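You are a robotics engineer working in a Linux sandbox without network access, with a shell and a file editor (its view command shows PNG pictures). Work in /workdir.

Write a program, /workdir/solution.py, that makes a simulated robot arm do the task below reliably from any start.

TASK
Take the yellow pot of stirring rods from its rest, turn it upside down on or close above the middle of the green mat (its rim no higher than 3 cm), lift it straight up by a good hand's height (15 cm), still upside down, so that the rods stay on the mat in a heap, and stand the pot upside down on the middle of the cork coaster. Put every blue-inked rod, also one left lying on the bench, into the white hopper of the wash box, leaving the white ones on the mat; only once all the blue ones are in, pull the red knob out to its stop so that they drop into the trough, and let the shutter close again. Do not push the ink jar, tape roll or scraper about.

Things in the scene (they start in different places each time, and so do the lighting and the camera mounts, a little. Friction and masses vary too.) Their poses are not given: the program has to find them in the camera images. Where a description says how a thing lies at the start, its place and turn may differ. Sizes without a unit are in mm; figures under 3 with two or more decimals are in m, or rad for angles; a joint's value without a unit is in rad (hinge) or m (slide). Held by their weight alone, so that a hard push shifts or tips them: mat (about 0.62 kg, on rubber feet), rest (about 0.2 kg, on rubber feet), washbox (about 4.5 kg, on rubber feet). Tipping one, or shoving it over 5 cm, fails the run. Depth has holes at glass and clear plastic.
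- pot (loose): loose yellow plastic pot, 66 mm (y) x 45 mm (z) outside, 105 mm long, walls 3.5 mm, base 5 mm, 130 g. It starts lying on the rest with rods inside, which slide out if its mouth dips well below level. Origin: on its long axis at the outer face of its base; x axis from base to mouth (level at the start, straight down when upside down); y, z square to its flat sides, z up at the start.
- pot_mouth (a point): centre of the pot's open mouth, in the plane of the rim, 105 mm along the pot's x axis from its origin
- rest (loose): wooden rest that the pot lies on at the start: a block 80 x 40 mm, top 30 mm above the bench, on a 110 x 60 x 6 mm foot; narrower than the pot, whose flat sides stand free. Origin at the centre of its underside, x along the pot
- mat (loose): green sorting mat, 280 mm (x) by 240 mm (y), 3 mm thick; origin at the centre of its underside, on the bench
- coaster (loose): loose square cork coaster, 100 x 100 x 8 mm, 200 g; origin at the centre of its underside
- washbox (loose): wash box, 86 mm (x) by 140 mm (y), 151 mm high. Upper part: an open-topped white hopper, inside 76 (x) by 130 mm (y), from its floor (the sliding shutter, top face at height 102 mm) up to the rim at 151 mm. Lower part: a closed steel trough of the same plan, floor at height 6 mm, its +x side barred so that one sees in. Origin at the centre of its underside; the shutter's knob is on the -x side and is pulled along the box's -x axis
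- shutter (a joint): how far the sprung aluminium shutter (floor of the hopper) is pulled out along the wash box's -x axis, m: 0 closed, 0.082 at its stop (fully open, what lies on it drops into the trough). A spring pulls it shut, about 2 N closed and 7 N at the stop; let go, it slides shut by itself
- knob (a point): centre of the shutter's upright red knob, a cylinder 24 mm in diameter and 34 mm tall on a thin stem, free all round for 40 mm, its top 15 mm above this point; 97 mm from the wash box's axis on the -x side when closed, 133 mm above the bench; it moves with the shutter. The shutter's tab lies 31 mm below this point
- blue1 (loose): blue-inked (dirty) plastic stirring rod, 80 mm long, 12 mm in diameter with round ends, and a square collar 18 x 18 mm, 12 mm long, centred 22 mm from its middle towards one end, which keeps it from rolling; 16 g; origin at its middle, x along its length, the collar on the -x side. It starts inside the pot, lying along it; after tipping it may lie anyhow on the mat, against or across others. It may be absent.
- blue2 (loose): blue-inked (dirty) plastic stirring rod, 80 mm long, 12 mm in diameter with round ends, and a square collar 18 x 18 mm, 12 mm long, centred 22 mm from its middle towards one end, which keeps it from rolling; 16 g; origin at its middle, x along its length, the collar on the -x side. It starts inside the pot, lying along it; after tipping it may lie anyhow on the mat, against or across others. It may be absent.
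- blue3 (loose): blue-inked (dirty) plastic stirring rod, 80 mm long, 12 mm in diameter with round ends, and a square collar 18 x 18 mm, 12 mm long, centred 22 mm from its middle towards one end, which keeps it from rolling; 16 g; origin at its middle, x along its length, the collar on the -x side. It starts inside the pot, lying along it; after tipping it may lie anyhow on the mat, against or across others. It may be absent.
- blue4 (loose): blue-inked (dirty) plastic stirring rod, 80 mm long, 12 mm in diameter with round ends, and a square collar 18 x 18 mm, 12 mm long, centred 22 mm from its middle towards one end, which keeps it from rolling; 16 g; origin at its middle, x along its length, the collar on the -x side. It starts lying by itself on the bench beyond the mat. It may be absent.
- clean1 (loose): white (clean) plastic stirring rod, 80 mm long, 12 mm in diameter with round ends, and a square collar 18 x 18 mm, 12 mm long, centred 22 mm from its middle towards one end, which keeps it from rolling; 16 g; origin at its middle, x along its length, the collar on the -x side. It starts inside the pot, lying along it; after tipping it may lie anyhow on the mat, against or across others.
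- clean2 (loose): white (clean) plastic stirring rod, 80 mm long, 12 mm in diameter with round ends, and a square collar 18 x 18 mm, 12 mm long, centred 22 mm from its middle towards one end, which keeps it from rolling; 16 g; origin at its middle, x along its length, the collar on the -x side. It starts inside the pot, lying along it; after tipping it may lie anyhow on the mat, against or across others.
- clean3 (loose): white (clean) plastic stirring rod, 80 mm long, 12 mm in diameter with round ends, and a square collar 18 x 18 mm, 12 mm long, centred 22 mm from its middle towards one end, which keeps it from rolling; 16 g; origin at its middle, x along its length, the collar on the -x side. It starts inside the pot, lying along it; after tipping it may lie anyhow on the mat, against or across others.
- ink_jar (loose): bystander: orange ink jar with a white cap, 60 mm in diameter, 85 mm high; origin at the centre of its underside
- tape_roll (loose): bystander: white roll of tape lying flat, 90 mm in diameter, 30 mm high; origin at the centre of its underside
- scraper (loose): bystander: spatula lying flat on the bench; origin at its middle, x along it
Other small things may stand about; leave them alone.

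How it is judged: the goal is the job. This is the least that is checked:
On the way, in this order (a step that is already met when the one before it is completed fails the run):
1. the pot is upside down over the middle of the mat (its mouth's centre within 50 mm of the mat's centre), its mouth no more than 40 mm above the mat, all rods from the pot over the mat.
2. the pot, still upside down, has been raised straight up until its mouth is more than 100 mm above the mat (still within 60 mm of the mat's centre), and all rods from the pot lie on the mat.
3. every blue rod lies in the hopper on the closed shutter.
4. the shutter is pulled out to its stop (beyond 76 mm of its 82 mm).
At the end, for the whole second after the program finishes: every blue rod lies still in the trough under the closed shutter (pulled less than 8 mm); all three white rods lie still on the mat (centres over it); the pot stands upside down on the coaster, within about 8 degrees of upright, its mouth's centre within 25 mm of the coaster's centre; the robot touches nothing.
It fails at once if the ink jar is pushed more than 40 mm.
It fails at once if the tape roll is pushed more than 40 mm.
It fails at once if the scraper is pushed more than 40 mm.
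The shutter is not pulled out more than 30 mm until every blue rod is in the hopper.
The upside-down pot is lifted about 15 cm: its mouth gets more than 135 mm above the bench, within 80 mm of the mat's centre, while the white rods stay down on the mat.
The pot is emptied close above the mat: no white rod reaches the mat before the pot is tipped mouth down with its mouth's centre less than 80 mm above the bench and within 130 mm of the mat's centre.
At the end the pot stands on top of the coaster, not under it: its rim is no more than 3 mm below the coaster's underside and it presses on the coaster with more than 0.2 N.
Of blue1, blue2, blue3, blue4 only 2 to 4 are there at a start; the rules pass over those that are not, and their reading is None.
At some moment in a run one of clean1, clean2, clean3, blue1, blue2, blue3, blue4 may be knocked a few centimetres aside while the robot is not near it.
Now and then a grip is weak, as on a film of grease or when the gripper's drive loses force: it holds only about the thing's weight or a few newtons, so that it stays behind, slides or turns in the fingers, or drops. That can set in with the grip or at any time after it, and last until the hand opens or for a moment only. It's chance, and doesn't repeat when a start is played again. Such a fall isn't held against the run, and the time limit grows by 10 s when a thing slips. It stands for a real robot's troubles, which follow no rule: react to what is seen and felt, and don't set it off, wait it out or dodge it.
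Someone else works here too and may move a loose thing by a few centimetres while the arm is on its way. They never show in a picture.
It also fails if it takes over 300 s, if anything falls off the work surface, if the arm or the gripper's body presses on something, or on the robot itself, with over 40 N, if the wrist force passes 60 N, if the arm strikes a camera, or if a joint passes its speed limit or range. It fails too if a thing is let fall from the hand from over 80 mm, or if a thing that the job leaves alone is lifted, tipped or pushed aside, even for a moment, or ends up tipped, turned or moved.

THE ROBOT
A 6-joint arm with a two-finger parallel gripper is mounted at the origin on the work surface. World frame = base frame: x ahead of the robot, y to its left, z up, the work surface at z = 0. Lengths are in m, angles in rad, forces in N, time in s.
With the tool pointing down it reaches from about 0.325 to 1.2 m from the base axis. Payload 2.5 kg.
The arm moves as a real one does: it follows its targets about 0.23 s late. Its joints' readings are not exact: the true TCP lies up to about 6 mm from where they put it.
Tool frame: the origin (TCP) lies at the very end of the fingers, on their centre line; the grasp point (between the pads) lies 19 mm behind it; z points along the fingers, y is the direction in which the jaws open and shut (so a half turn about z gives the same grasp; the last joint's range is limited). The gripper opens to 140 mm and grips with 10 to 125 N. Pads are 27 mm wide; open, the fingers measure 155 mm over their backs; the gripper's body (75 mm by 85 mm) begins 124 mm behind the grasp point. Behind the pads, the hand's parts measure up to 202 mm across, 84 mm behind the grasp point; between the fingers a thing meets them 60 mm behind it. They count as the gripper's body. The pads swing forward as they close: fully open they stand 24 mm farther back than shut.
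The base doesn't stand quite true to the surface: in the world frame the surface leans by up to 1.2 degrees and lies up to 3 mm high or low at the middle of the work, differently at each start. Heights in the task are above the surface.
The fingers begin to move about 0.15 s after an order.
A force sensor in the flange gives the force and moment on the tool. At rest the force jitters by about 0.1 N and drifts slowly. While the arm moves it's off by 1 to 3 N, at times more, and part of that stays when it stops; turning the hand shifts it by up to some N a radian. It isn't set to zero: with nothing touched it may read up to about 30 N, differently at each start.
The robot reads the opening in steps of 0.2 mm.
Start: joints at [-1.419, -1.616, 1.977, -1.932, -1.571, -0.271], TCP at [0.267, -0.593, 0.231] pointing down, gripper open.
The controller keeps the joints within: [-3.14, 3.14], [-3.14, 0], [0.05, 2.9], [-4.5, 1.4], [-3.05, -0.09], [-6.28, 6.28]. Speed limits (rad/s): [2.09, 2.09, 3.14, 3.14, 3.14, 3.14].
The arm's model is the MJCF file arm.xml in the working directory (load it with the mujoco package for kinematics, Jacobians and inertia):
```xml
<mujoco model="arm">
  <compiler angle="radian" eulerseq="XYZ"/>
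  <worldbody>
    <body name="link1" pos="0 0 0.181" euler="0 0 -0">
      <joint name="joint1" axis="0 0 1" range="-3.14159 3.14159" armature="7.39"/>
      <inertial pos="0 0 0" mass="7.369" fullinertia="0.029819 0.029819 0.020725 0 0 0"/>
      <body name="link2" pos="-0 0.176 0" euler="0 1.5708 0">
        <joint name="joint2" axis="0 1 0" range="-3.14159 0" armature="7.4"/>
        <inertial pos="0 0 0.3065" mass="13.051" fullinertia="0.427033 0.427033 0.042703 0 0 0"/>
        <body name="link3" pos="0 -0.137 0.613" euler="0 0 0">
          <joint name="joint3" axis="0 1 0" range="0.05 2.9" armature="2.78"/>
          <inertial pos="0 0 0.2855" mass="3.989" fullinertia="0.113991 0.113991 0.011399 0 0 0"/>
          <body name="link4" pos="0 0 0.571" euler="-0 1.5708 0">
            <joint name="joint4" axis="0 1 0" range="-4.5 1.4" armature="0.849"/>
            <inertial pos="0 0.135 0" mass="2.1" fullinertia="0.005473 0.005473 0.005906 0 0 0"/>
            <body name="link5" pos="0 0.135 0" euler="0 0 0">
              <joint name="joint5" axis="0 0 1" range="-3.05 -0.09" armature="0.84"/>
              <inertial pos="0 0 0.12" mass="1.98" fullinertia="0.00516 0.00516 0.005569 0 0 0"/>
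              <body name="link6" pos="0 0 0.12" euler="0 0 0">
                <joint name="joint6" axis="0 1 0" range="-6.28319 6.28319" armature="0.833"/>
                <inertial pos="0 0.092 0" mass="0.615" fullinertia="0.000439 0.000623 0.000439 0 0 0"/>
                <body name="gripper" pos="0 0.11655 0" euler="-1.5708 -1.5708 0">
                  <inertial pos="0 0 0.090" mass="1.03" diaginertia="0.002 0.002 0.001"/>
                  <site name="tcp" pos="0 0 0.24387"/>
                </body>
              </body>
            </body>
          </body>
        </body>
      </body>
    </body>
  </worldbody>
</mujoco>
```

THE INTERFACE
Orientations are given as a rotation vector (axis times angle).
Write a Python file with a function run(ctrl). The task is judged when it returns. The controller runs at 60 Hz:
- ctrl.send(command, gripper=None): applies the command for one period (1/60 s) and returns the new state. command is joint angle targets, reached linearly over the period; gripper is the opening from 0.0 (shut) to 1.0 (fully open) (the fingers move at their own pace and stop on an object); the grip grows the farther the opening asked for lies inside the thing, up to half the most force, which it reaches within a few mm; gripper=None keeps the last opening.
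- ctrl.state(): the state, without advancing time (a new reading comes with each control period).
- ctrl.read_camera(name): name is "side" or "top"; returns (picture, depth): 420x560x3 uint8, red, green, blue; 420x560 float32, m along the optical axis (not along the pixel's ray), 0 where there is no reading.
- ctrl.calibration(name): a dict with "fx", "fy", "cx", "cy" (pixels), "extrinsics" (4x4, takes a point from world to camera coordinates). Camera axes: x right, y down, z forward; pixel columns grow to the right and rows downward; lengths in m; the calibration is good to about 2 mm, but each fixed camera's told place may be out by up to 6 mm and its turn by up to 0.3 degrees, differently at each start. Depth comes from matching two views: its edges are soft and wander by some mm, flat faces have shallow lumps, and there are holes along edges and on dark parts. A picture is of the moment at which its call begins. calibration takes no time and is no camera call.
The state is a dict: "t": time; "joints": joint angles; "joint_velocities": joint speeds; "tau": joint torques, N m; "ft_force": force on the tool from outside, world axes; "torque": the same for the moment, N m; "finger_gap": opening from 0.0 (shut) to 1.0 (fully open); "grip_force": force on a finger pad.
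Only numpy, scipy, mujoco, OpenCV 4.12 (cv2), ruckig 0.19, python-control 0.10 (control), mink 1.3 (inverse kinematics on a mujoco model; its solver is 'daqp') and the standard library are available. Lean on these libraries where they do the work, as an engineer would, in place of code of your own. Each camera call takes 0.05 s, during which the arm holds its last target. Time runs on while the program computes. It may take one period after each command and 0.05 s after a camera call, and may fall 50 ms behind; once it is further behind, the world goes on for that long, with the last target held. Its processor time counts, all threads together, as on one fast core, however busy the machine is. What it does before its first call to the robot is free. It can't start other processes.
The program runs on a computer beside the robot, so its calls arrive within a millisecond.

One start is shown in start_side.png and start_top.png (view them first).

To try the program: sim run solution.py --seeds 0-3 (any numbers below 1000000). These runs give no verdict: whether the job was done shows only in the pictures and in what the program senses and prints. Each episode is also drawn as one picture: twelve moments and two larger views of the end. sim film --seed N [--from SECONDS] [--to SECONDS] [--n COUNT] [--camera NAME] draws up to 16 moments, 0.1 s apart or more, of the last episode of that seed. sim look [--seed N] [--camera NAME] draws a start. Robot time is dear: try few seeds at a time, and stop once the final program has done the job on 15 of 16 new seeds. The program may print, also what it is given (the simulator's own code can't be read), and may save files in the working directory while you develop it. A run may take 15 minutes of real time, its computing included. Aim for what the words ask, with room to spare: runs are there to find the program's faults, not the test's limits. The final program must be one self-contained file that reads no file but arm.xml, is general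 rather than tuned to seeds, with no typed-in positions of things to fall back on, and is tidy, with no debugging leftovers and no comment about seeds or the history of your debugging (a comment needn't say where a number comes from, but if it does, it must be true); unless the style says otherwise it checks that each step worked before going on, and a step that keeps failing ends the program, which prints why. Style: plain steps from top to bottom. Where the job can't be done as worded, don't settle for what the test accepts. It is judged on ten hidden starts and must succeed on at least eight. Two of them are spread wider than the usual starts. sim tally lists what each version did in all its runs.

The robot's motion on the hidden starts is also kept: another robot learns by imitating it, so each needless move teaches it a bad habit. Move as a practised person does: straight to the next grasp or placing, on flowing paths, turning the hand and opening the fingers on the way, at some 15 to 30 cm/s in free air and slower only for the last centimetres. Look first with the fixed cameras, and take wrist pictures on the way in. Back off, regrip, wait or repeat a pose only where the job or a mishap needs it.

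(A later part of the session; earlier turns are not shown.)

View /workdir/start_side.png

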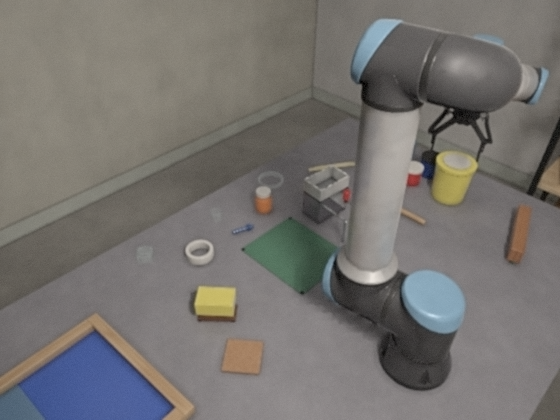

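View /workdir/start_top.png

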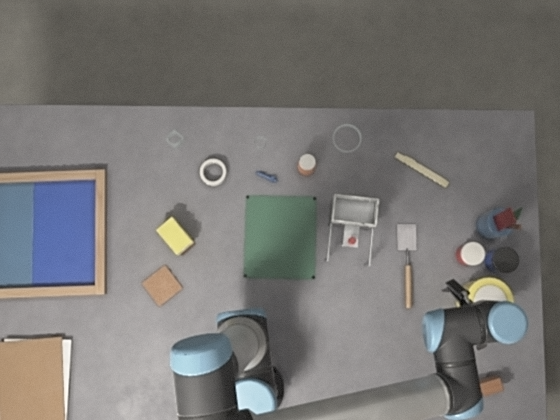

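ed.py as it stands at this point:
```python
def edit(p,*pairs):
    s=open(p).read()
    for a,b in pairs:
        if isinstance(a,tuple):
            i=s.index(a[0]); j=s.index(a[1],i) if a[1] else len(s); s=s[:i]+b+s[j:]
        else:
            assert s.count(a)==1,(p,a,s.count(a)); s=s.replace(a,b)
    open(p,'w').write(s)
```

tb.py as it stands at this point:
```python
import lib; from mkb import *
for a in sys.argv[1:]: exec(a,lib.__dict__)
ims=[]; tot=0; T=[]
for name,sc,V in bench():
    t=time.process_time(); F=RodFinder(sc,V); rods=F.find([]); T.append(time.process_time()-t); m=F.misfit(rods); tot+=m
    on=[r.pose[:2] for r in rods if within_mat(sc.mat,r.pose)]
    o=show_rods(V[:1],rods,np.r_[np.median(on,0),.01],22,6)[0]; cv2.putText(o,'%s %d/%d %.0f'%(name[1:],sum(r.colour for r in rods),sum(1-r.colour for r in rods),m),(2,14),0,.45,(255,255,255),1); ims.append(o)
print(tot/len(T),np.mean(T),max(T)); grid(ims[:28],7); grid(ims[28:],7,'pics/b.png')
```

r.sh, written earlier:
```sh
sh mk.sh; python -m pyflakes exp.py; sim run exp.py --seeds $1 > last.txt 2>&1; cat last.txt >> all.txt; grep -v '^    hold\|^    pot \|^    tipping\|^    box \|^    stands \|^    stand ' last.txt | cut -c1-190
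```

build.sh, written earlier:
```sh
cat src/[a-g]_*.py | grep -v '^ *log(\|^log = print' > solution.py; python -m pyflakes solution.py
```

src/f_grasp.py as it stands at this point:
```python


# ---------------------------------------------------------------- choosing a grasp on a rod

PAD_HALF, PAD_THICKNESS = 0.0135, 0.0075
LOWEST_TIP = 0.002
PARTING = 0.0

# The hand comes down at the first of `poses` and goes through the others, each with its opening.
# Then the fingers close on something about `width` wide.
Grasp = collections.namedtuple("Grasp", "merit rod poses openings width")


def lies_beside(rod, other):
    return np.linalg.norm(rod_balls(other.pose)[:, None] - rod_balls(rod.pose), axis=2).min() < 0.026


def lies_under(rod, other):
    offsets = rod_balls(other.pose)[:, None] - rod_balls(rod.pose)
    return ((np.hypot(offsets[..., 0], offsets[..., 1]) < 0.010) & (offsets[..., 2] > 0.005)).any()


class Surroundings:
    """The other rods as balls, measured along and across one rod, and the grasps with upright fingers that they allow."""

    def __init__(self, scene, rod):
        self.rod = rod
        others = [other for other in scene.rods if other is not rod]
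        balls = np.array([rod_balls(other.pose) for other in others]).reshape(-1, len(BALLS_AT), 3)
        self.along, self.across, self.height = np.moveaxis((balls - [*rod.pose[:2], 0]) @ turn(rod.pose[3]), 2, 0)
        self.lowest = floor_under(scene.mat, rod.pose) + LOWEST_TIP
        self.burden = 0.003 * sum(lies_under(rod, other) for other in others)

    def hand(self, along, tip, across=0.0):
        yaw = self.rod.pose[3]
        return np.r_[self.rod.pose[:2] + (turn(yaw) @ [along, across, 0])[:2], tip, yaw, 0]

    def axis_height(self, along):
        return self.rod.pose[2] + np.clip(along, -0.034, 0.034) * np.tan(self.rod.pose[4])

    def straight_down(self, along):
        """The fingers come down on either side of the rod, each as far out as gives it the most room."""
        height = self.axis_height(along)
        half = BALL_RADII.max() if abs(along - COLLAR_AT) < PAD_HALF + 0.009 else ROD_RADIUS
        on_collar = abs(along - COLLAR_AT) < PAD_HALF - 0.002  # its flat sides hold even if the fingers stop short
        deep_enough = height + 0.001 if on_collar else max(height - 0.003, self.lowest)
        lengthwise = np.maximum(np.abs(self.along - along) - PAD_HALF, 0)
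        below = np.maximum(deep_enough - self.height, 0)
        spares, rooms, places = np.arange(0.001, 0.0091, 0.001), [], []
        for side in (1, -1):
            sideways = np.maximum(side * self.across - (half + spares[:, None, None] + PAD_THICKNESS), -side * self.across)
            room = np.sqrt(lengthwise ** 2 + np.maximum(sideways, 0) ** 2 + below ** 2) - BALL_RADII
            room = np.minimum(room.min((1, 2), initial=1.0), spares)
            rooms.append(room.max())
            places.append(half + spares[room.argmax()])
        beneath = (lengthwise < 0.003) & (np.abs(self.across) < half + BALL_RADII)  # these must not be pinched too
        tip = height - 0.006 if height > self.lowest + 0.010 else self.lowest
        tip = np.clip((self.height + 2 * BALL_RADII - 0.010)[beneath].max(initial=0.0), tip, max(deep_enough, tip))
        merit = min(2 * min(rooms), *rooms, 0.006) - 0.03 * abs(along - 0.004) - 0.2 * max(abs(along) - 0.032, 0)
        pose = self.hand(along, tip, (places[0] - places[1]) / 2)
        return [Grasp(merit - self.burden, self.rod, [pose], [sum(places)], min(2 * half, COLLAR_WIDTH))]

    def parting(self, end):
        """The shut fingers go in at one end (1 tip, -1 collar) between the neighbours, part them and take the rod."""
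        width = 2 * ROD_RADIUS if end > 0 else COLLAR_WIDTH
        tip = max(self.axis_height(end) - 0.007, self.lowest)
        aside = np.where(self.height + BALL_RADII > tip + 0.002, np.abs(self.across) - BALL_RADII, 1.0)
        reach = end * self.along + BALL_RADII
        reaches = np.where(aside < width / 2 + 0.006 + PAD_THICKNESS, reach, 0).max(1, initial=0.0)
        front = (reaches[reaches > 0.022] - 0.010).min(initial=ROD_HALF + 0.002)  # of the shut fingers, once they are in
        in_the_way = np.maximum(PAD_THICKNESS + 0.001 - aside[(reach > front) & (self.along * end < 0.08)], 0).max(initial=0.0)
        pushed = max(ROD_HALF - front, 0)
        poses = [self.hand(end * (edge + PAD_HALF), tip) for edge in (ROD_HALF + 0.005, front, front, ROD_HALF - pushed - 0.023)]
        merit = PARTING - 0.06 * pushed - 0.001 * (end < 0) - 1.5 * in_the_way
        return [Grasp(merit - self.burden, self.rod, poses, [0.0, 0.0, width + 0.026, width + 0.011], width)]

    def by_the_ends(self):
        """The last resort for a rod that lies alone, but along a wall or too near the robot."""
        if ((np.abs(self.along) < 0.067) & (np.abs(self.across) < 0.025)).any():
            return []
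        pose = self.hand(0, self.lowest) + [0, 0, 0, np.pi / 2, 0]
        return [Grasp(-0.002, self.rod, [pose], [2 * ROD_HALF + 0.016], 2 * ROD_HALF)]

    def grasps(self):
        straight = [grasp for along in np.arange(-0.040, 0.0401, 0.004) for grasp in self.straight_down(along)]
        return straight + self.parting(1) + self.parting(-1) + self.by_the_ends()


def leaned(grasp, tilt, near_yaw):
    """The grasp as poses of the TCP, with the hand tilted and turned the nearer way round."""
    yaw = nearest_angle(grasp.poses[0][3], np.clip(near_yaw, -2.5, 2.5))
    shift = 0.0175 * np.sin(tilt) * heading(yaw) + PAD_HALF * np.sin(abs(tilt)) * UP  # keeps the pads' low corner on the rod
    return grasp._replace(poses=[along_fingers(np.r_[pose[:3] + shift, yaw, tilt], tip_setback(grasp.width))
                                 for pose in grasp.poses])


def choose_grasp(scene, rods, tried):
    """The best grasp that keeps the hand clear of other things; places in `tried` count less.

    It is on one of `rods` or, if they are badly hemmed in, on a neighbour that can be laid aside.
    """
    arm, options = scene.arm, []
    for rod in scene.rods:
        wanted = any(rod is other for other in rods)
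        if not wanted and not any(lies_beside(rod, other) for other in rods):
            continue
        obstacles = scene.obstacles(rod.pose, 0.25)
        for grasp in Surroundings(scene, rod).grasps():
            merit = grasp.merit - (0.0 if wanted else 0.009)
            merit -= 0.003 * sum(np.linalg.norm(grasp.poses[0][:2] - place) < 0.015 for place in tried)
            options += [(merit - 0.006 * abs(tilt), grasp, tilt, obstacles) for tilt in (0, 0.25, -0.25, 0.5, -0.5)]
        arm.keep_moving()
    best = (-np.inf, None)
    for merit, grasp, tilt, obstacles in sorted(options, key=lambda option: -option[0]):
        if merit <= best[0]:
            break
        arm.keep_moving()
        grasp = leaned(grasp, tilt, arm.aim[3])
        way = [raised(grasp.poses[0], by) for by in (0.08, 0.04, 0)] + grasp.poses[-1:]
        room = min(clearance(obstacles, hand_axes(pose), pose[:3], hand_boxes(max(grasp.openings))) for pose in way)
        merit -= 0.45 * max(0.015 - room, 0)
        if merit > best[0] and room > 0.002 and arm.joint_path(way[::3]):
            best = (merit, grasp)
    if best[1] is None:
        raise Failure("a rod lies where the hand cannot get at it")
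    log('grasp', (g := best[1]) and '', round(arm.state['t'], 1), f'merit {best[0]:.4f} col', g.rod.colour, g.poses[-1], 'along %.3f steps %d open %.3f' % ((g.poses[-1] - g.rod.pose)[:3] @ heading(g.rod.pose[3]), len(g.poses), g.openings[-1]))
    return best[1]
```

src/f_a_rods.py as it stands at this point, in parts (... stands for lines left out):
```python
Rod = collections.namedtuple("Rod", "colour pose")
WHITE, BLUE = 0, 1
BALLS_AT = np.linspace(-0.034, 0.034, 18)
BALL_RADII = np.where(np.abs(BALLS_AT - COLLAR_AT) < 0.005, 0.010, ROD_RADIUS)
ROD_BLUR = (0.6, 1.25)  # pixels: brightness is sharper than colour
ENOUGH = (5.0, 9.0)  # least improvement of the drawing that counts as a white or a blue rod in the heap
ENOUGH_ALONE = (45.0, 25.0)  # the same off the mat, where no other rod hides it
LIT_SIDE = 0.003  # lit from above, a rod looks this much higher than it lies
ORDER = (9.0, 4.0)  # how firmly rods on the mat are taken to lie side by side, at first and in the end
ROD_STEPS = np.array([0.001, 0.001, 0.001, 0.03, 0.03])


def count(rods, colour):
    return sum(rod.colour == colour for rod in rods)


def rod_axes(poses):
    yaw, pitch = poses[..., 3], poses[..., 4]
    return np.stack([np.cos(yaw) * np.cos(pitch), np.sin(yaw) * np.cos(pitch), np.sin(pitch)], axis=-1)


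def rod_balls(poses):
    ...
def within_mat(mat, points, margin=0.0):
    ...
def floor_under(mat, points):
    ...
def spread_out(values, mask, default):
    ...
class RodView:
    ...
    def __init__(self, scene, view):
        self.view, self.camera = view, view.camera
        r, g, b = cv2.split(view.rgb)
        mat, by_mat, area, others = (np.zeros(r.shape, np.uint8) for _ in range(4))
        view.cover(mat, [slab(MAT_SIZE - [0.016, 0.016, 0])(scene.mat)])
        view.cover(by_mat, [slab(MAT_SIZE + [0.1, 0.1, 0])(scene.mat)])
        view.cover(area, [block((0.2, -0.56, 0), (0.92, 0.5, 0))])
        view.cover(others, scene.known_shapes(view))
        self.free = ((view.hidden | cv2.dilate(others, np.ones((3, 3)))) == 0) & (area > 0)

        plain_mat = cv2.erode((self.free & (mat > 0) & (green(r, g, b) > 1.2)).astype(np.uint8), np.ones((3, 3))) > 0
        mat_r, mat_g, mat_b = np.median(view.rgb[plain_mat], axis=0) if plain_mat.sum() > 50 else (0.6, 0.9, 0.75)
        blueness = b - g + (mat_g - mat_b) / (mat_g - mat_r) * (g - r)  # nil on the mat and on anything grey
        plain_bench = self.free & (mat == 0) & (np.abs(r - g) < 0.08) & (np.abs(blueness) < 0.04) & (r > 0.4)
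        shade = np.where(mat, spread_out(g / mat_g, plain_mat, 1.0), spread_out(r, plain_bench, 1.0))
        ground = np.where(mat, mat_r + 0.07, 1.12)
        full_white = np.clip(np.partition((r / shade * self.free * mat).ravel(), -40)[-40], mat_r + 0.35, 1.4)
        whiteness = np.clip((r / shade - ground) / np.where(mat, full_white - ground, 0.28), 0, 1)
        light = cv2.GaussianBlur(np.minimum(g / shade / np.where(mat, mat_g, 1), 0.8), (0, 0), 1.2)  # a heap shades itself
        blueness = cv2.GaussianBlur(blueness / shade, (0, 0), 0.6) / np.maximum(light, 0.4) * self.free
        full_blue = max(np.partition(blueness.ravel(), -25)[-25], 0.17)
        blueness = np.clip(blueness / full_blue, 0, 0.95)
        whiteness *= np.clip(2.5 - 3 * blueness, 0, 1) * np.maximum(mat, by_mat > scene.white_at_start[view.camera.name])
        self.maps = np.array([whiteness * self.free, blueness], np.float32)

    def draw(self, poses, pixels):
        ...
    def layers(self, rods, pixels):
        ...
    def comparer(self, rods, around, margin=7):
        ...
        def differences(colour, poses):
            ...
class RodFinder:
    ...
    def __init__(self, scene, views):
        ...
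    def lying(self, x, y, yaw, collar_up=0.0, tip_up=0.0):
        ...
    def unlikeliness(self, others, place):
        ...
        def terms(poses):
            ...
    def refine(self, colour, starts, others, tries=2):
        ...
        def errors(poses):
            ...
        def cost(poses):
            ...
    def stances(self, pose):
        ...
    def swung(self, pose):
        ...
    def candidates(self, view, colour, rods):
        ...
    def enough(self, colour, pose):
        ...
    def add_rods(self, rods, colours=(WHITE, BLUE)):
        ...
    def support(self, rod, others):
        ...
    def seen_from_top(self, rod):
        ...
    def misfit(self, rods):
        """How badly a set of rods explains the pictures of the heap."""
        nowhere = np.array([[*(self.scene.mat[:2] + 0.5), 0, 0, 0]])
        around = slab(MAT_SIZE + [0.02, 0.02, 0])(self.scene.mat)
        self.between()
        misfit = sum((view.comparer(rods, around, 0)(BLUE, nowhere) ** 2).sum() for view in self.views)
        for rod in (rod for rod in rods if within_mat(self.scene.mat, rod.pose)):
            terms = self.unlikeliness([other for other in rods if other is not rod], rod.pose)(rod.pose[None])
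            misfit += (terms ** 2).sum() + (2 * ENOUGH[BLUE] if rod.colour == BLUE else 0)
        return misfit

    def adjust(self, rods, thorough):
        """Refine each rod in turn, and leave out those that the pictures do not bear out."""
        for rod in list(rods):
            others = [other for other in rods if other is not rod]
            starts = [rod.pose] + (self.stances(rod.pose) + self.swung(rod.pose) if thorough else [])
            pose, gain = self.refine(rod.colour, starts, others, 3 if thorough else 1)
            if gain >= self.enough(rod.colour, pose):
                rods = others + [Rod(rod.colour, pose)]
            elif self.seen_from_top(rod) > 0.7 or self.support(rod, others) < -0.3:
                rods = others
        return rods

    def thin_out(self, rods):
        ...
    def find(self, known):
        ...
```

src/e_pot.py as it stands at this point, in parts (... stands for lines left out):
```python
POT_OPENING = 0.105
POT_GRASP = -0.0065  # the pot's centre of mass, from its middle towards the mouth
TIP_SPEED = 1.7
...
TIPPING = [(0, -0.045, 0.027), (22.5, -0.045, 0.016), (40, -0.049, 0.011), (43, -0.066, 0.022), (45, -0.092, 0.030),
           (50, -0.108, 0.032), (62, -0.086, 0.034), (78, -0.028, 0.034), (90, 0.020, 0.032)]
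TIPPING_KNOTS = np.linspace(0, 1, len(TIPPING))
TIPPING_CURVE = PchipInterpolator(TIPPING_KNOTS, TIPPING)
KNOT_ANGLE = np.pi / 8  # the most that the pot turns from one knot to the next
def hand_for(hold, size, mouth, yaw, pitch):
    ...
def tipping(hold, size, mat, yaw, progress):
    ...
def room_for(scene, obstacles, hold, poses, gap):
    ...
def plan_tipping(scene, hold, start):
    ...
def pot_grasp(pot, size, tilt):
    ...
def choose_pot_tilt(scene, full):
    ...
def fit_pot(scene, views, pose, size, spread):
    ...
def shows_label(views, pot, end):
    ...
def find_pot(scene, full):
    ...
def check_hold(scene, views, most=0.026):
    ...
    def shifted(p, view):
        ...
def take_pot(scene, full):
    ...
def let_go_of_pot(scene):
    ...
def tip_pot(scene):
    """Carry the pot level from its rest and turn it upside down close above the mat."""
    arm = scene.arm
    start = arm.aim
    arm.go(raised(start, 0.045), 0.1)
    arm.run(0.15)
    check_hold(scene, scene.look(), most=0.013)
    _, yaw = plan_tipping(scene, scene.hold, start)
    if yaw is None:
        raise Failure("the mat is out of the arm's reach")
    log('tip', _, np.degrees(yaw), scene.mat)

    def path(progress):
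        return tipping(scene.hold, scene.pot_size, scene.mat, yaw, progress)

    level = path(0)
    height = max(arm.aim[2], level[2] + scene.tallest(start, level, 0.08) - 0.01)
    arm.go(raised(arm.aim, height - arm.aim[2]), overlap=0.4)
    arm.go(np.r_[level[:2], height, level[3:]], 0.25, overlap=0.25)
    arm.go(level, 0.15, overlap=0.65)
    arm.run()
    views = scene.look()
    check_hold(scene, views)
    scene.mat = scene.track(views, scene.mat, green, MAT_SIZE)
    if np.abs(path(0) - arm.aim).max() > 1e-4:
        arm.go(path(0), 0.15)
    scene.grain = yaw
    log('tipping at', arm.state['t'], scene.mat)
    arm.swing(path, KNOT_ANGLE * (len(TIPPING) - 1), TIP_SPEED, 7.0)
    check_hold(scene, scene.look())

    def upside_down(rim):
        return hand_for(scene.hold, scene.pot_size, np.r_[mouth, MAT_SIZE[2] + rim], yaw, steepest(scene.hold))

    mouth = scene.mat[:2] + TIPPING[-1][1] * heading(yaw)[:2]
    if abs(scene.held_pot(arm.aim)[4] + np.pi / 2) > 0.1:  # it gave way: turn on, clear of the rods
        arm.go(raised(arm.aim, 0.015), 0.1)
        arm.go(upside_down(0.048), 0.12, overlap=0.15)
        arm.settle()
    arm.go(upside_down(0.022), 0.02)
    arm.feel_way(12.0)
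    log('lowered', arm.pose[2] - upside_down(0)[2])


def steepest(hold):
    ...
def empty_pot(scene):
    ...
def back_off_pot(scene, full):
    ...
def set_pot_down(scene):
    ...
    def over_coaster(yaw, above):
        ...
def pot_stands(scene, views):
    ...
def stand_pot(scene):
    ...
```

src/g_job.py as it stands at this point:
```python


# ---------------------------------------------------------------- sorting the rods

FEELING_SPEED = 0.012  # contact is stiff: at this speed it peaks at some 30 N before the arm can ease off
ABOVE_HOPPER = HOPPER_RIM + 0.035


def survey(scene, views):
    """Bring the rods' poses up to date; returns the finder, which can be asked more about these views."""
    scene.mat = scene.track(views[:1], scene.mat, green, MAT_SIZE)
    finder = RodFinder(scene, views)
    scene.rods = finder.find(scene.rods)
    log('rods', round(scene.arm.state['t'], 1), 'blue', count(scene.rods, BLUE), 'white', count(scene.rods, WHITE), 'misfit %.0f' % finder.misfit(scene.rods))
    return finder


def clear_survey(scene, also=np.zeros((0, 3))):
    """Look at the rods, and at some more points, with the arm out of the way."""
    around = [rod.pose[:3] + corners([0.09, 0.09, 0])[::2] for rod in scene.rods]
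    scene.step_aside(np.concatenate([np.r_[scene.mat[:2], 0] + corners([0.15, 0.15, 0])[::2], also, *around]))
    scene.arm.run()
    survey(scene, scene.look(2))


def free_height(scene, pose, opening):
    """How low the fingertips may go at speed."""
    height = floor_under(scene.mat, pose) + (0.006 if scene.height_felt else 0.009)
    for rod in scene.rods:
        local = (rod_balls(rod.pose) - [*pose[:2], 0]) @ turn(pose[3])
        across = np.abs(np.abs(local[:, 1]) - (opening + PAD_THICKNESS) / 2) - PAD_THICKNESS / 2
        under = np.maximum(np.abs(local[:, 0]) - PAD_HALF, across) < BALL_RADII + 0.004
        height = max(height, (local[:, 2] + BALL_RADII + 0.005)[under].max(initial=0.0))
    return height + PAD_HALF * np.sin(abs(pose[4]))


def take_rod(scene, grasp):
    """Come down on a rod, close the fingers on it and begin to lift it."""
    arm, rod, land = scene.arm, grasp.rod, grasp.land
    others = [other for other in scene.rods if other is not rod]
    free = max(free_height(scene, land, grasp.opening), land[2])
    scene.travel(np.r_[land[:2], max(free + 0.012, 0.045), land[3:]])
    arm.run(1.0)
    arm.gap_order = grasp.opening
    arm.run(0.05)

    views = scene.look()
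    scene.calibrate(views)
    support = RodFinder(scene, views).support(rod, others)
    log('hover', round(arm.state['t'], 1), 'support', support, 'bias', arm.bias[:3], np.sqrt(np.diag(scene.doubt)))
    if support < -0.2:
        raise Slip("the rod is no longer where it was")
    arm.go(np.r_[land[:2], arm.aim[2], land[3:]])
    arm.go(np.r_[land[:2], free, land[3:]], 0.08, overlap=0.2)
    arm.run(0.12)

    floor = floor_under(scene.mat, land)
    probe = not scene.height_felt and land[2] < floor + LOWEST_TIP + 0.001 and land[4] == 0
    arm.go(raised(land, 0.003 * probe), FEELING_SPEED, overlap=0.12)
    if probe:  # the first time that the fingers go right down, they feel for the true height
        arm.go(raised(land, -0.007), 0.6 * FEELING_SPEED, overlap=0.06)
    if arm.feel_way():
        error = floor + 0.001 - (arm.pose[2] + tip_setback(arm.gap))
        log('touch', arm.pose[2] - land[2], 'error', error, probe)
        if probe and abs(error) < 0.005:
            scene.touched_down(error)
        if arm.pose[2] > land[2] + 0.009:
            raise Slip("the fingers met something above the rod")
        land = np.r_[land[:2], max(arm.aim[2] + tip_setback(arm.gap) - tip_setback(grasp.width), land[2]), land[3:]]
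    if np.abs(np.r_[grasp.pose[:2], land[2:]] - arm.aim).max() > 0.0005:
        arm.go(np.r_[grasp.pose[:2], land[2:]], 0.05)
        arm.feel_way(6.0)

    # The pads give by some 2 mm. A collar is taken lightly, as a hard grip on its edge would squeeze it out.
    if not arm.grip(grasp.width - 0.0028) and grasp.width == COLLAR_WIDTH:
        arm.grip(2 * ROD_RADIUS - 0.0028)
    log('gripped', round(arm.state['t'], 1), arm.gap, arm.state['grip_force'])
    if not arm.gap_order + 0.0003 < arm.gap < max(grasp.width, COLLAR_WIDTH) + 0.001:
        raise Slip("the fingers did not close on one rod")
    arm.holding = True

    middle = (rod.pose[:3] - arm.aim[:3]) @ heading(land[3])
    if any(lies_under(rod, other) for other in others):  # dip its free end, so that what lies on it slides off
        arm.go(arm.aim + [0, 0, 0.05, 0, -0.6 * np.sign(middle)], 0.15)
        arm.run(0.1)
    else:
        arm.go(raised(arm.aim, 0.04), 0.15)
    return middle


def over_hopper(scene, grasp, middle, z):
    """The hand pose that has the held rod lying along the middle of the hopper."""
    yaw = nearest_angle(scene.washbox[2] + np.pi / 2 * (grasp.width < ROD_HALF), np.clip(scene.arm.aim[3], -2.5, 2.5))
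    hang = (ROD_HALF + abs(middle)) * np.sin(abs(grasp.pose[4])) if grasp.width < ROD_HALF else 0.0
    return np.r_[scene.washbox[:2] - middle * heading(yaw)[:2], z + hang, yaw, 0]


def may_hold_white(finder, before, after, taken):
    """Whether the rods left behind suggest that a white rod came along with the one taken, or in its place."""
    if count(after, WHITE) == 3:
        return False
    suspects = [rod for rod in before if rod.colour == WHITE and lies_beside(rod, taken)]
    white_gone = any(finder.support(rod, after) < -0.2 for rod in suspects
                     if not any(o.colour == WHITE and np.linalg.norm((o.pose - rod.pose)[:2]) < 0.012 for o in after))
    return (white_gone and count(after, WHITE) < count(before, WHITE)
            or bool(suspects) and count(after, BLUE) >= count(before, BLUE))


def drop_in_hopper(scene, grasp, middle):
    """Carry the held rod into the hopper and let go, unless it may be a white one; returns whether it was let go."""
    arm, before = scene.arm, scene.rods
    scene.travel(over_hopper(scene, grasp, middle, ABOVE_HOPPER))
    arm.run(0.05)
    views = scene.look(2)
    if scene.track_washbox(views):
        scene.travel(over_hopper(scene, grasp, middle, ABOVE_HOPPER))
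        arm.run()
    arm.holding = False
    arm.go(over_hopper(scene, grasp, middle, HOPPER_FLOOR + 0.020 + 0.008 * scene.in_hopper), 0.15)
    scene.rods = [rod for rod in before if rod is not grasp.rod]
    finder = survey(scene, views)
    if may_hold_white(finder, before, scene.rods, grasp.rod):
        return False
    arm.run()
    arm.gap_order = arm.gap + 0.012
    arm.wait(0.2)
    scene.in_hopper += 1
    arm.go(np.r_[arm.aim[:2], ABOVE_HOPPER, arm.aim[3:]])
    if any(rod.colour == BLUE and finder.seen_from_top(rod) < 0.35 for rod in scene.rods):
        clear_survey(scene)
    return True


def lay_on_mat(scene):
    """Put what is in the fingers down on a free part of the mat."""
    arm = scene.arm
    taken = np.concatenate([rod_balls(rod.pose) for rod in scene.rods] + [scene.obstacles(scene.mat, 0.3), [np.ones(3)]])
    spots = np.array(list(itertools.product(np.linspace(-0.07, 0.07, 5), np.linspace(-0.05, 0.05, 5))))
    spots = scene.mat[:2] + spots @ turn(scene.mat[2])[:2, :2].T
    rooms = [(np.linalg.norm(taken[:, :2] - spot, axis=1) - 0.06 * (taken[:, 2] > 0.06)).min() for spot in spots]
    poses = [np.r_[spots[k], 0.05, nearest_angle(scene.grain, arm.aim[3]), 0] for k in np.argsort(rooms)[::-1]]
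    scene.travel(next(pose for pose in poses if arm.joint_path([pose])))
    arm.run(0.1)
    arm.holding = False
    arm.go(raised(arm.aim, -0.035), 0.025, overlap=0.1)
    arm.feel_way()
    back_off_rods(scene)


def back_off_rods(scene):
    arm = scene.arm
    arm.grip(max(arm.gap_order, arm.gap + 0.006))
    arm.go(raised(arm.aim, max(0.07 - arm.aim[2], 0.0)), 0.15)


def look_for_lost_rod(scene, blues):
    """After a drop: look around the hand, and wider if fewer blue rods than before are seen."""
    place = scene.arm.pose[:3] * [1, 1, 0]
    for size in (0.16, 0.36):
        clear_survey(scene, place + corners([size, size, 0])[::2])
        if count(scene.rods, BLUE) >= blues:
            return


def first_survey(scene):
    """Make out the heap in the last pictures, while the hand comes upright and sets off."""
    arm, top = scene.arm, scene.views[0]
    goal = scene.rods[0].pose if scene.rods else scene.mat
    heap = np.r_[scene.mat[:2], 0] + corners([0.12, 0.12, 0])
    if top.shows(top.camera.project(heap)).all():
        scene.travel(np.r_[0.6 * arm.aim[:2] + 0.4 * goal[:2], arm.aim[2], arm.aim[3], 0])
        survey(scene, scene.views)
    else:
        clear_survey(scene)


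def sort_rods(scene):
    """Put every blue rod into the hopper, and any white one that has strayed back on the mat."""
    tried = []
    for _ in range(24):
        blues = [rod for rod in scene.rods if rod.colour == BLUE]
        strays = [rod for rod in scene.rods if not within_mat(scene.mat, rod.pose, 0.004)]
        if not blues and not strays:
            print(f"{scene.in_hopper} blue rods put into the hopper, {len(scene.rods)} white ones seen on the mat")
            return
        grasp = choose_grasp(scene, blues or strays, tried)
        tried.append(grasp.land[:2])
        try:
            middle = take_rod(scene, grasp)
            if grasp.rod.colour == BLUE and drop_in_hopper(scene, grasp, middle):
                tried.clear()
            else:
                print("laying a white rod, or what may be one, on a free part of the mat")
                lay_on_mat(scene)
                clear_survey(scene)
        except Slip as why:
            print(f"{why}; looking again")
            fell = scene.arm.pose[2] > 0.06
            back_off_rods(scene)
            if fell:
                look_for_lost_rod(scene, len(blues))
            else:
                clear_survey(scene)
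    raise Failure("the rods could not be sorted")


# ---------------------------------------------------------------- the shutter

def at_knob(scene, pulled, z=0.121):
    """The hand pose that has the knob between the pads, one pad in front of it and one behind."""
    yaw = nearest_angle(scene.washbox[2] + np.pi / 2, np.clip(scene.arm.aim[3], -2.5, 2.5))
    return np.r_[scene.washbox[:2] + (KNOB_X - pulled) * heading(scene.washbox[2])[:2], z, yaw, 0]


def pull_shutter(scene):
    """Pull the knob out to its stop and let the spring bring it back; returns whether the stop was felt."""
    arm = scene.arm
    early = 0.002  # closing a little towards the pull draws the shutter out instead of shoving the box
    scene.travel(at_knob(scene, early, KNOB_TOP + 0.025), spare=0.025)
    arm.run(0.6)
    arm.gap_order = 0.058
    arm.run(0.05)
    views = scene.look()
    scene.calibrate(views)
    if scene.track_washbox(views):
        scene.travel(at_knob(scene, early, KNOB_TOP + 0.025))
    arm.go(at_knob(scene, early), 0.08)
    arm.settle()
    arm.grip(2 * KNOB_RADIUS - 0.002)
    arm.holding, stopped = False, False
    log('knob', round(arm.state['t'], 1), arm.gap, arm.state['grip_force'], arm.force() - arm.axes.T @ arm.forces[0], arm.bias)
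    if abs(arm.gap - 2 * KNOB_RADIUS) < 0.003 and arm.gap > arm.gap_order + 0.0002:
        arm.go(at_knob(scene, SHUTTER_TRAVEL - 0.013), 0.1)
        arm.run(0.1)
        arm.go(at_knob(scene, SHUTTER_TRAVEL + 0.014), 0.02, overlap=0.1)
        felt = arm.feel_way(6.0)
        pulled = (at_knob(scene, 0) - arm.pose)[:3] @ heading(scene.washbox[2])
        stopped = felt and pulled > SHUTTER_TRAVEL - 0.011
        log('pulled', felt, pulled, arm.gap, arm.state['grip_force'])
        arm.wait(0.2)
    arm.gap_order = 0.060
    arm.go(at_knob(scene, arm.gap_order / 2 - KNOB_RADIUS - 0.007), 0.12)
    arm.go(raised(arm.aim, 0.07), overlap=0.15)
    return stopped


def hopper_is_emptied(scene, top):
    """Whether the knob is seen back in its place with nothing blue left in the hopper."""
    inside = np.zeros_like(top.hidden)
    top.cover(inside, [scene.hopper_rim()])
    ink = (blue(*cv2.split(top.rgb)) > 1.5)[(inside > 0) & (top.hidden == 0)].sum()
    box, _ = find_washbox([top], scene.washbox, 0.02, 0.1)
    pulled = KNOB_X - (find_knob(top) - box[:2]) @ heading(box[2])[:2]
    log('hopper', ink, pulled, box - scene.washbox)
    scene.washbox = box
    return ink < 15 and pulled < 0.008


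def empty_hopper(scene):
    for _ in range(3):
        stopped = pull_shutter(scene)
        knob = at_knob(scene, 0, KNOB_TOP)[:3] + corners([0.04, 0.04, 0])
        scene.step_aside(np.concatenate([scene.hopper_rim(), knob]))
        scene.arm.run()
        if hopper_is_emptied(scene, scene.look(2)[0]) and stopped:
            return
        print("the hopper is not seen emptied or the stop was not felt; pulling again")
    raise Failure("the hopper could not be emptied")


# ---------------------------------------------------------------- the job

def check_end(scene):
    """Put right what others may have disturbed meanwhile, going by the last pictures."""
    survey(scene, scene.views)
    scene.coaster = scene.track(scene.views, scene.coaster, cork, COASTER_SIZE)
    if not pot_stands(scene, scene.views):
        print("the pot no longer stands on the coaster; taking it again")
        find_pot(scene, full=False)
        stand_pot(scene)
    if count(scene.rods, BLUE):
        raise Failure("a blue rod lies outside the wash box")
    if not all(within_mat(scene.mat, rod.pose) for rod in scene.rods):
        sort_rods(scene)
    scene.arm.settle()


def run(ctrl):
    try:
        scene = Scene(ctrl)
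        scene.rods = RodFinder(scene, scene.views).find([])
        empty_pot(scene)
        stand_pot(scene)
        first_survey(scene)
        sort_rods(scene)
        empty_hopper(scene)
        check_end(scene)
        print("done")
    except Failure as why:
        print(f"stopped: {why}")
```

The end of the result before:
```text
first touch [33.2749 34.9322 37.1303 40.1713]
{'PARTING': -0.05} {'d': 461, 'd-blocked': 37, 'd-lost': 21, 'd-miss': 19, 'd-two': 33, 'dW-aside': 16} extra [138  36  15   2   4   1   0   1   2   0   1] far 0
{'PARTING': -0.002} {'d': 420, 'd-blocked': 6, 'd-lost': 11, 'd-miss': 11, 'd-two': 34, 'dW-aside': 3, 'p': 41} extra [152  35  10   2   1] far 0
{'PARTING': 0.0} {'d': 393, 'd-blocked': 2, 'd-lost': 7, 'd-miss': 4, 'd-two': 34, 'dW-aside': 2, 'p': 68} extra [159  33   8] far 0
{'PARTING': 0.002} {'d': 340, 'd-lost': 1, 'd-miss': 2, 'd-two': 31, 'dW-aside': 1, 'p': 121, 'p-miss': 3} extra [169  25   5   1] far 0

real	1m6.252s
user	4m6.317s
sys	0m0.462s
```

```bash
cd /workdir; python - <<'E'
from ed import edit
edit('src/f_grasp.py',("PARTING = 0.0\n",""),("merit = PARTING - 0.06","merit = 0.0012 - 0.06"))
edit('src/f_a_rods.py',
("        ground = np.where(mat,","        blueness -= np.where(green(r, g, b) > 1, 0, spread_out(blueness, plain_bench, 0.0))\n        ground = np.where(mat,"))
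edit('src/e_pot.py',("arm.feel_way(12.0)","arm.feel_way(6.0)"),
('''        scene.arm.settle()
        scene.arm.go(raised(scene.arm.aim, -0.05), 0.02)
        scene.arm.feel_way(3.5)
        scene.pot = scene.held_pot(scene.arm.pose) if scene.hold else scene.pot
''','''        scene.arm.settle()
        if scene.arm.gap > scene.arm.gap_order + 0.0005:
            scene.arm.go(raised(scene.arm.aim, -0.04), 0.025)
            scene.arm.feel_way(3.5)
        scene.pot = scene.held_pot(scene.arm.pose) if scene.hold else scene.pot
'''))
edit('src/g_job.py',
(("def take_rod(","def over_hopper"),'''def come_down(scene, grasp):
    """Bring the fingertips down to the grasp's first pose, feeling their way among the rods."""
    arm, land = scene.arm, grasp.poses[0]
    free = max(free_height(scene, land, grasp.openings[0]), land[2])
    scene.travel(np.r_[land[:2], max(free + 0.012, 0.045), land[3:]])
    arm.run(1.0)
    arm.gap_order = grasp.openings[0]
    arm.run(0.05)
    views = scene.look()
    scene.calibrate(views)
    support = RodFinder(scene, views).support(grasp.rod, without(scene.rods, grasp.rod))
    log('hover', round(arm.state['t'], 1), 'support', support, 'bias', arm.bias[:3], np.sqrt(np.diag(scene.doubt)))
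    if support < -0.2:
        raise Slip("the rod is no longer where it was")
    arm.go(np.r_[land[:2], arm.aim[2], land[3:]])
    arm.go(np.r_[land[:2], free, land[3:]], 0.08, overlap=0.2)
    arm.run(0.12)

    floor = floor_under(scene.mat, land)
    probe = not scene.height_felt and land[2] < floor + LOWEST_TIP + 0.001 and land[4] == 0
    arm.go(raised(land, 0.003 * probe), FEELING_SPEED, overlap=0.12)
    if probe:  # the first time that the fingers go right down, they feel for the true height
        arm.go(raised(land, -0.007), 0.6 * FEELING_SPEED, overlap=0.06)
    height = land[2]
    if arm.feel_way():
        error = floor + 0.001 - (arm.pose[2] + tip_setback(arm.gap))
        log('touch', arm.pose[2] - land[2], 'error', error, probe)
        if probe and abs(error) < 0.006:
            scene.touched_down(error)
        if arm.pose[2] > land[2] + 0.009:
            raise Slip("the fingers met something above the rod")
        height = max(arm.aim[2] + max(tip_setback(arm.gap) - tip_setback(grasp.width), 0), height)
    if np.abs(np.r_[land[:2], height] - arm.aim[:3]).max() > 0.0005:
        arm.go(np.r_[land[:2], height, land[3:]], 0.05)
        arm.run()


def take_rod(scene, grasp):
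    """Close the fingers on a rod and begin to lift it; returns how far its middle lies ahead of the TCP."""
    arm = scene.arm
    come_down(scene, grasp)
    for pose, opening in zip(grasp.poses[1:], grasp.openings[1:]):
        arm.gap_order = opening
        if np.linalg.norm(pose[:2] - arm.aim[:2]) > 0.001:
            arm.go(np.r_[pose[:2], arm.aim[2:]], 0.06)
            arm.feel_way(6.0)
        else:
            arm.wait(0.3)
    # The pads give by some 2 mm. A collar is taken lightly, as a hard grip on its edge would squeeze it out.
    if not arm.grip(grasp.width - 0.0028) and grasp.width == COLLAR_WIDTH:
        arm.grip(2 * ROD_RADIUS - 0.0028)
    log('gripped', round(arm.state['t'], 1), arm.gap, arm.state['grip_force'])
    if not arm.gap_order + 0.0003 < arm.gap < grasp.width + 0.0065:
        raise Slip("the fingers did not close on one rod")
    arm.holding = True

    middle = (grasp.rod.pose[:3] - arm.aim[:3]) @ heading(arm.aim[3])
    if any(lies_under(grasp.rod, other) for other in without(scene.rods, grasp.rod)):
        arm.go(arm.aim + [0, 0, 0.05, 0, -0.6 * np.sign(middle)], 0.15)  # its free end dips, so what lies on it slides off
        arm.run(0.1)
    else:
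        arm.go(raised(arm.aim, 0.04), 0.15)
    return middle


'''),
("abs(grasp.pose[4])","abs(grasp.poses[0][4])"),
("tried.append(grasp.land[:2])","tried.append(grasp.poses[0][:2])"),
("[rod for rod in before if rod is not grasp.rod]","without(before, grasp.rod)"),
)
s=open('src/f_a_rods.py').read().replace("[other for other in rods if other is not rod]","without(rods, rod)").replace("def rod_axes(",'''def without(rods, rod):
    return [other for other in rods if other is not rod]


def rod_axes('''); open('src/f_a_rods.py','w').write(s)
edit('src/f_grasp.py',("[other for other in scene.rods if other is not rod]","without(scene.rods, rod)"))
E
sh build.sh; OMP_NUM_THREADS=1 python tb.py | tail -1; sh r.sh 8,12,13,14
```

```text
96
seed 8: ran (42.76 s, 0.19 s of it while the program computed)
  peaks (forces smoothed over 0.04 s; joint_speed as a share of its limit): {'wrist_N': 18.21, 'joint_speed': 0.67}; upsets: ['mat was moved 16 mm at 7.8 s', 'blue2 knocked at 17.2 s']
  printed:
    key 22971
    tip 0.04 29.013088411420522 [ 0.5884 -0.0475  0.0838]
    lowered 0.031407429784051
    stood 0.0011399905776970573
    rods 18.8 blue 2 white 2 misfit 85
    grasp  18.8 merit 0.0050 col 1 [ 0.5649 -0.0078  0.0224  0.3143  0.    ] along -0.028 steps 1 open 0.037
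    hover 20.1 support 0.7578666 bias [-0.003  -0.0036 -0.0006] [0.0012 0.001  0.0016]
    gripped 21.4 0.017296 54.58676080445002
    rods 23.9 blue 1 white 3 misfit 59
    grasp  24.5 merit -0.0013 col 1 [ 0.6215 -0.0265  0.0096  0.5092  0.    ] along -0.009 steps 4 open 0.029
    hover 26.5 support 0.49024293 bias [-0.003  -0.0036 -0.0006] [0.0014 0.0012 0.0017]
    gripped 31.3 0.016168 26.741977035999298
    rods 33.6 blue 0 white 3 misfit 39
    2 blue rods put into the hopper, 3 white ones seen on the mat
    knob 37.0 0.022747999999999997 20.405264496803284 [2.3776 1.1199 4.9118] [-0.0021 -0.0036 -0.0002  0.      0.    ]
    pulled True 0.07918007843891098 0.022747999999999997 20.36414623260498
    hopper 0 -0.0011927005116245115 [-0.001  0.     0.   ]
    rods 41.4 blue 0 white 3 misfit 41
    done
seed 12: ran (55.2 s, 0.18 s of it while the program computed)
  peaks (forces smoothed over 0.04 s; joint_speed as a share of its limit): {'wrist_N': 23.05, 'joint_speed': 0.74}; upsets: ['clean3 knocked at 16.7 s']
  printed:
    key 3799
    tip 0.038492464247450876 36.26503992925594 [ 0.4934 -0.0134  3.0441]
    lowered 0.027885887690906448
    stood -0.00237865346846447
    rods 19.6 blue 4 white 1 misfit 136
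    grasp  19.6 merit 0.0056 col 1 [0.5319 0.0314 0.0192 0.5279 0.    ] along 0.016 steps 1 open 0.030
    hover 20.6 support 0.7600222 bias [-0.0022  0.0078 -0.002 ] [0.0014 0.0011 0.0017]
    gripped 21.8 0.010151999999999998 23.834764659404755
    rods 24.6 blue 3 white 2 misfit 106
    grasp  25.0 merit 0.0056 col 1 [ 0.558  -0.033   0.0048  0.3287  0.    ] along 0.016 steps 1 open 0.027
    hover 27.1 support 0.7497987 bias [-0.0007  0.0084 -0.0022] [0.0013 0.0012 0.0017]
    touch -0.0005134615133876256 error -0.0011262484641666503 True
    gripped 30.6 0.010151999999999998 23.1235733628273
    rods 33.2 blue 2 white 2 misfit 84
    grasp  33.6 merit 0.0056 col 1 [ 0.6954 -0.1207  0.0018  1.5212  0.    ] along 0.016 steps 1 open 0.030
    hover 35.7 support 0.83723104 bias [ 0.0012  0.0086 -0.0032] [0.0011 0.0012 0.0006]
    gripped 37.2 0.010151999999999998 23.12316119670868
    rods 39.7 blue 1 white 2 misfit 89
    grasp  40.1 merit 0.0054 col 1 [ 0.4735 -0.0253  0.0219  0.5228  0.    ] along -0.016 steps 1 open 0.036
    hover 42.2 support 1.0975543 bias [ 0.0016  0.0081 -0.0031] [0.0011 0.0012 0.0006]
    gripped 43.6 0.016168 27.87767923224237
    rods 46.1 blue 0 white 3 misfit 56
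    4 blue rods put into the hopper, 3 white ones seen on the mat
    knob 49.3 0.022747999999999997 20.181903541088104 [0.9553 0.739  3.4081] [ 0.0016  0.0081 -0.0031  0.      0.    ]
    pulled True 0.08209234302029794 0.022747999999999997 20.31505197286606
    hopper 0 0.0016035840511322286 [-0.002  0.     0.   ]
    rods 53.9 blue 0 white 3 misfit 36
    done
seed 13: ran (55.25 s, 0.18 s of it while the program computed)
  peaks (forces smoothed over 0.04 s; joint_speed as a share of its limit): {'wrist_N': 23.79, 'joint_speed': 0.71}; upsets: ['mat was moved 32 mm at 2.7 s', 'clean1 knocked at 53.3 s']
  printed:
    key 10425
    tip 0.035811209795213614 49.56046097134111 [0.5048 0.0154 3.0698]
    lowered 0.030961797557894848
    stood 0.0004641553796362191
    rods 19.4 blue 4 white 3 misfit 160
    grasp  19.4 merit 0.0060 col 1 [ 0.6835 -0.0099  0.0018  1.4139  0.    ] along 0.004 steps 1 open 0.030
    hover 20.8 support 0.9802538 bias [-0.004   0.0039 -0.001 ] [0.0014 0.0011 0.0018]
    touch 0.00251512200330652 error -0.004342359293785364 True
    gripped 23.0 0.010151999999999998 23.316287398338318
    rods 25.9 blue 3 white 3 misfit 121
    grasp  26.2 merit 0.0055 col 1 [ 0.5682 -0.0306  0.0048  0.3971  0.    ] along 0.020 steps 1 open 0.028
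    hover 28.1 support 1.0150043 bias [-0.0013  0.0033 -0.005 ] [0.0012 0.0011 0.0006]
    gripped 29.6 0.010151999999999998 23.086788654327393
    rods 32.1 blue 2 white 3 misfit 92
    grasp  32.3 merit 0.0015 col 1 [0.5385 0.0158 0.0048 0.6657 0.    ] along 0.020 steps 1 open 0.018
    hover 34.3 support 1.0987316 bias [-0.0011  0.0034 -0.005 ] [0.0012 0.0012 0.0006]
    gripped 37.2 0.010151999999999998 23.464536666870117
    rods 39.7 blue 1 white 3 misfit 164
    grasp  40.0 merit 0.0056 col 1 [0.4775 0.0596 0.0048 1.3372 0.    ] along 0.016 steps 1 open 0.027
    hover 42.1 support 1.1608306 bias [-0.0008  0.0029 -0.0049] [0.0011 0.0011 0.0007]
    gripped 43.6 0.010151999999999998 23.505009412765503
    rods 46.0 blue 0 white 3 misfit 38
    4 blue rods put into the hopper, 3 white ones seen on the mat
    knob 49.2 0.022747999999999997 19.89928364753723 [1.9842 0.9582 2.2629] [-0.0008  0.0029 -0.0049  0.      0.    ]
    pulled True 0.08349180428243834 0.022747999999999997 20.076098442077637
    hopper 0 0.000728888816210374 [-0.0015  0.      0.    ]
    rods 53.9 blue 0 white 3 misfit 42
    done
seed 14: ran (40.36 s, 0.19 s of it while the program computed)
  peaks (forces smoothed over 0.04 s; joint_speed as a share of its limit): {'wrist_N': 16.89, 'joint_speed': 0.77}
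  printed:
    key 22595
    tip 0.035811209795213614 52.616169560604305 [ 0.4164 -0.0633  0.1118]
    lowered 0.032547239562943656
    stood 0.003699286916555043
    rods 18.7 blue 2 white 2 misfit 270
    grasp  18.8 merit 0.0060 col 1 [0.6745 0.002  0.0018 1.7077 0.    ] along 0.004 steps 1 open 0.030
    hover 20.1 support 0.8177109 bias [-0.0033  0.0057  0.0016] [0.0015 0.0012 0.0019]
    touch 0.0026398497355511613 error -0.004467087026030005 True
    gripped 22.4 0.010151999999999998 23.307738304138184
    rods 25.0 blue 1 white 2 misfit 281
    grasp  25.5 merit 0.0060 col 1 [ 0.4242 -0.0232  0.0212  0.9306  0.    ] along 0.004 steps 1 open 0.029
    hover 27.6 support 1.1102933 bias [-0.0006  0.0042 -0.0026] [0.001  0.0011 0.0006]
    gripped 28.8 0.010151999999999998 23.012797236442566
    rods 31.2 blue 0 white 3 misfit 177
    2 blue rods put into the hopper, 3 white ones seen on the mat
    knob 34.4 0.022747999999999997 19.849825501441956 [2.453  1.2603 3.5499] [ 0.0015  0.0047 -0.0025  0.      0.    ]
    pulled True 0.08046340433575128 0.022747999999999997 19.826359748840332
    hopper 0 0.0005265300494283753 [-0.001  0.     0.   ]
    rods 39.0 blue 0 white 3 misfit 184
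    done
seed 8 drawn, picture: /workdir/pics/film_50_8.png
seed 12 drawn, picture: /workdir/pics/film_50_12.png
seed 13 drawn, picture: /workdir/pics/film_50_13.png
seed 14 drawn, picture: /workdir/pics/film_50_14.png
4 run
numpy/_core/fromnumeric.py:3860: RuntimeWarning: Mean of empty slice.
  return _methods._mean(a, axis=axis, dtype=dtype,
numpy/_core/_methods.py:144: RuntimeWarning: invalid value encountered in scalar divide
  ret = ret.dtype.type(ret / rcount)
Traceback (most recent call last):
  File "/workdir/tb.py", line 7, in <module>
    o=show_rods(V[:1],rods,np.r_[np.median(on,0),.01],22,6)[0]; cv2.putText(o,'%s %d/%d %.0f'%(name[1:],sum(r.colour for r in rods),sum(1-r.colour for r in rods),m),(2,14),0,.45,(255,255,255),1); ims.append(o)
      ~~~~~~~~~^^^^^^^^^^^^^^^^^^^^^^^^^^^^^^^^^^^^^^^^^^^^
  File "/workdir/lib.py", line 60, in show_rods
    im=crop(v,c,half,z); org=np.round(v.camera.project(c)).astype(int)-half; px=lambda p:tuple(np.round((v.camera.project(p)-org+.5)*z-.5).astype(int).tolist())
  File "/workdir/lib.py", line 32, in crop
    c=view.camera.project(p); o=np.round(c).astype(int)-half
  File "<string>", line 134, in project
ValueError: operands could not be broadcast together with shapes (2,) (3,)
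```

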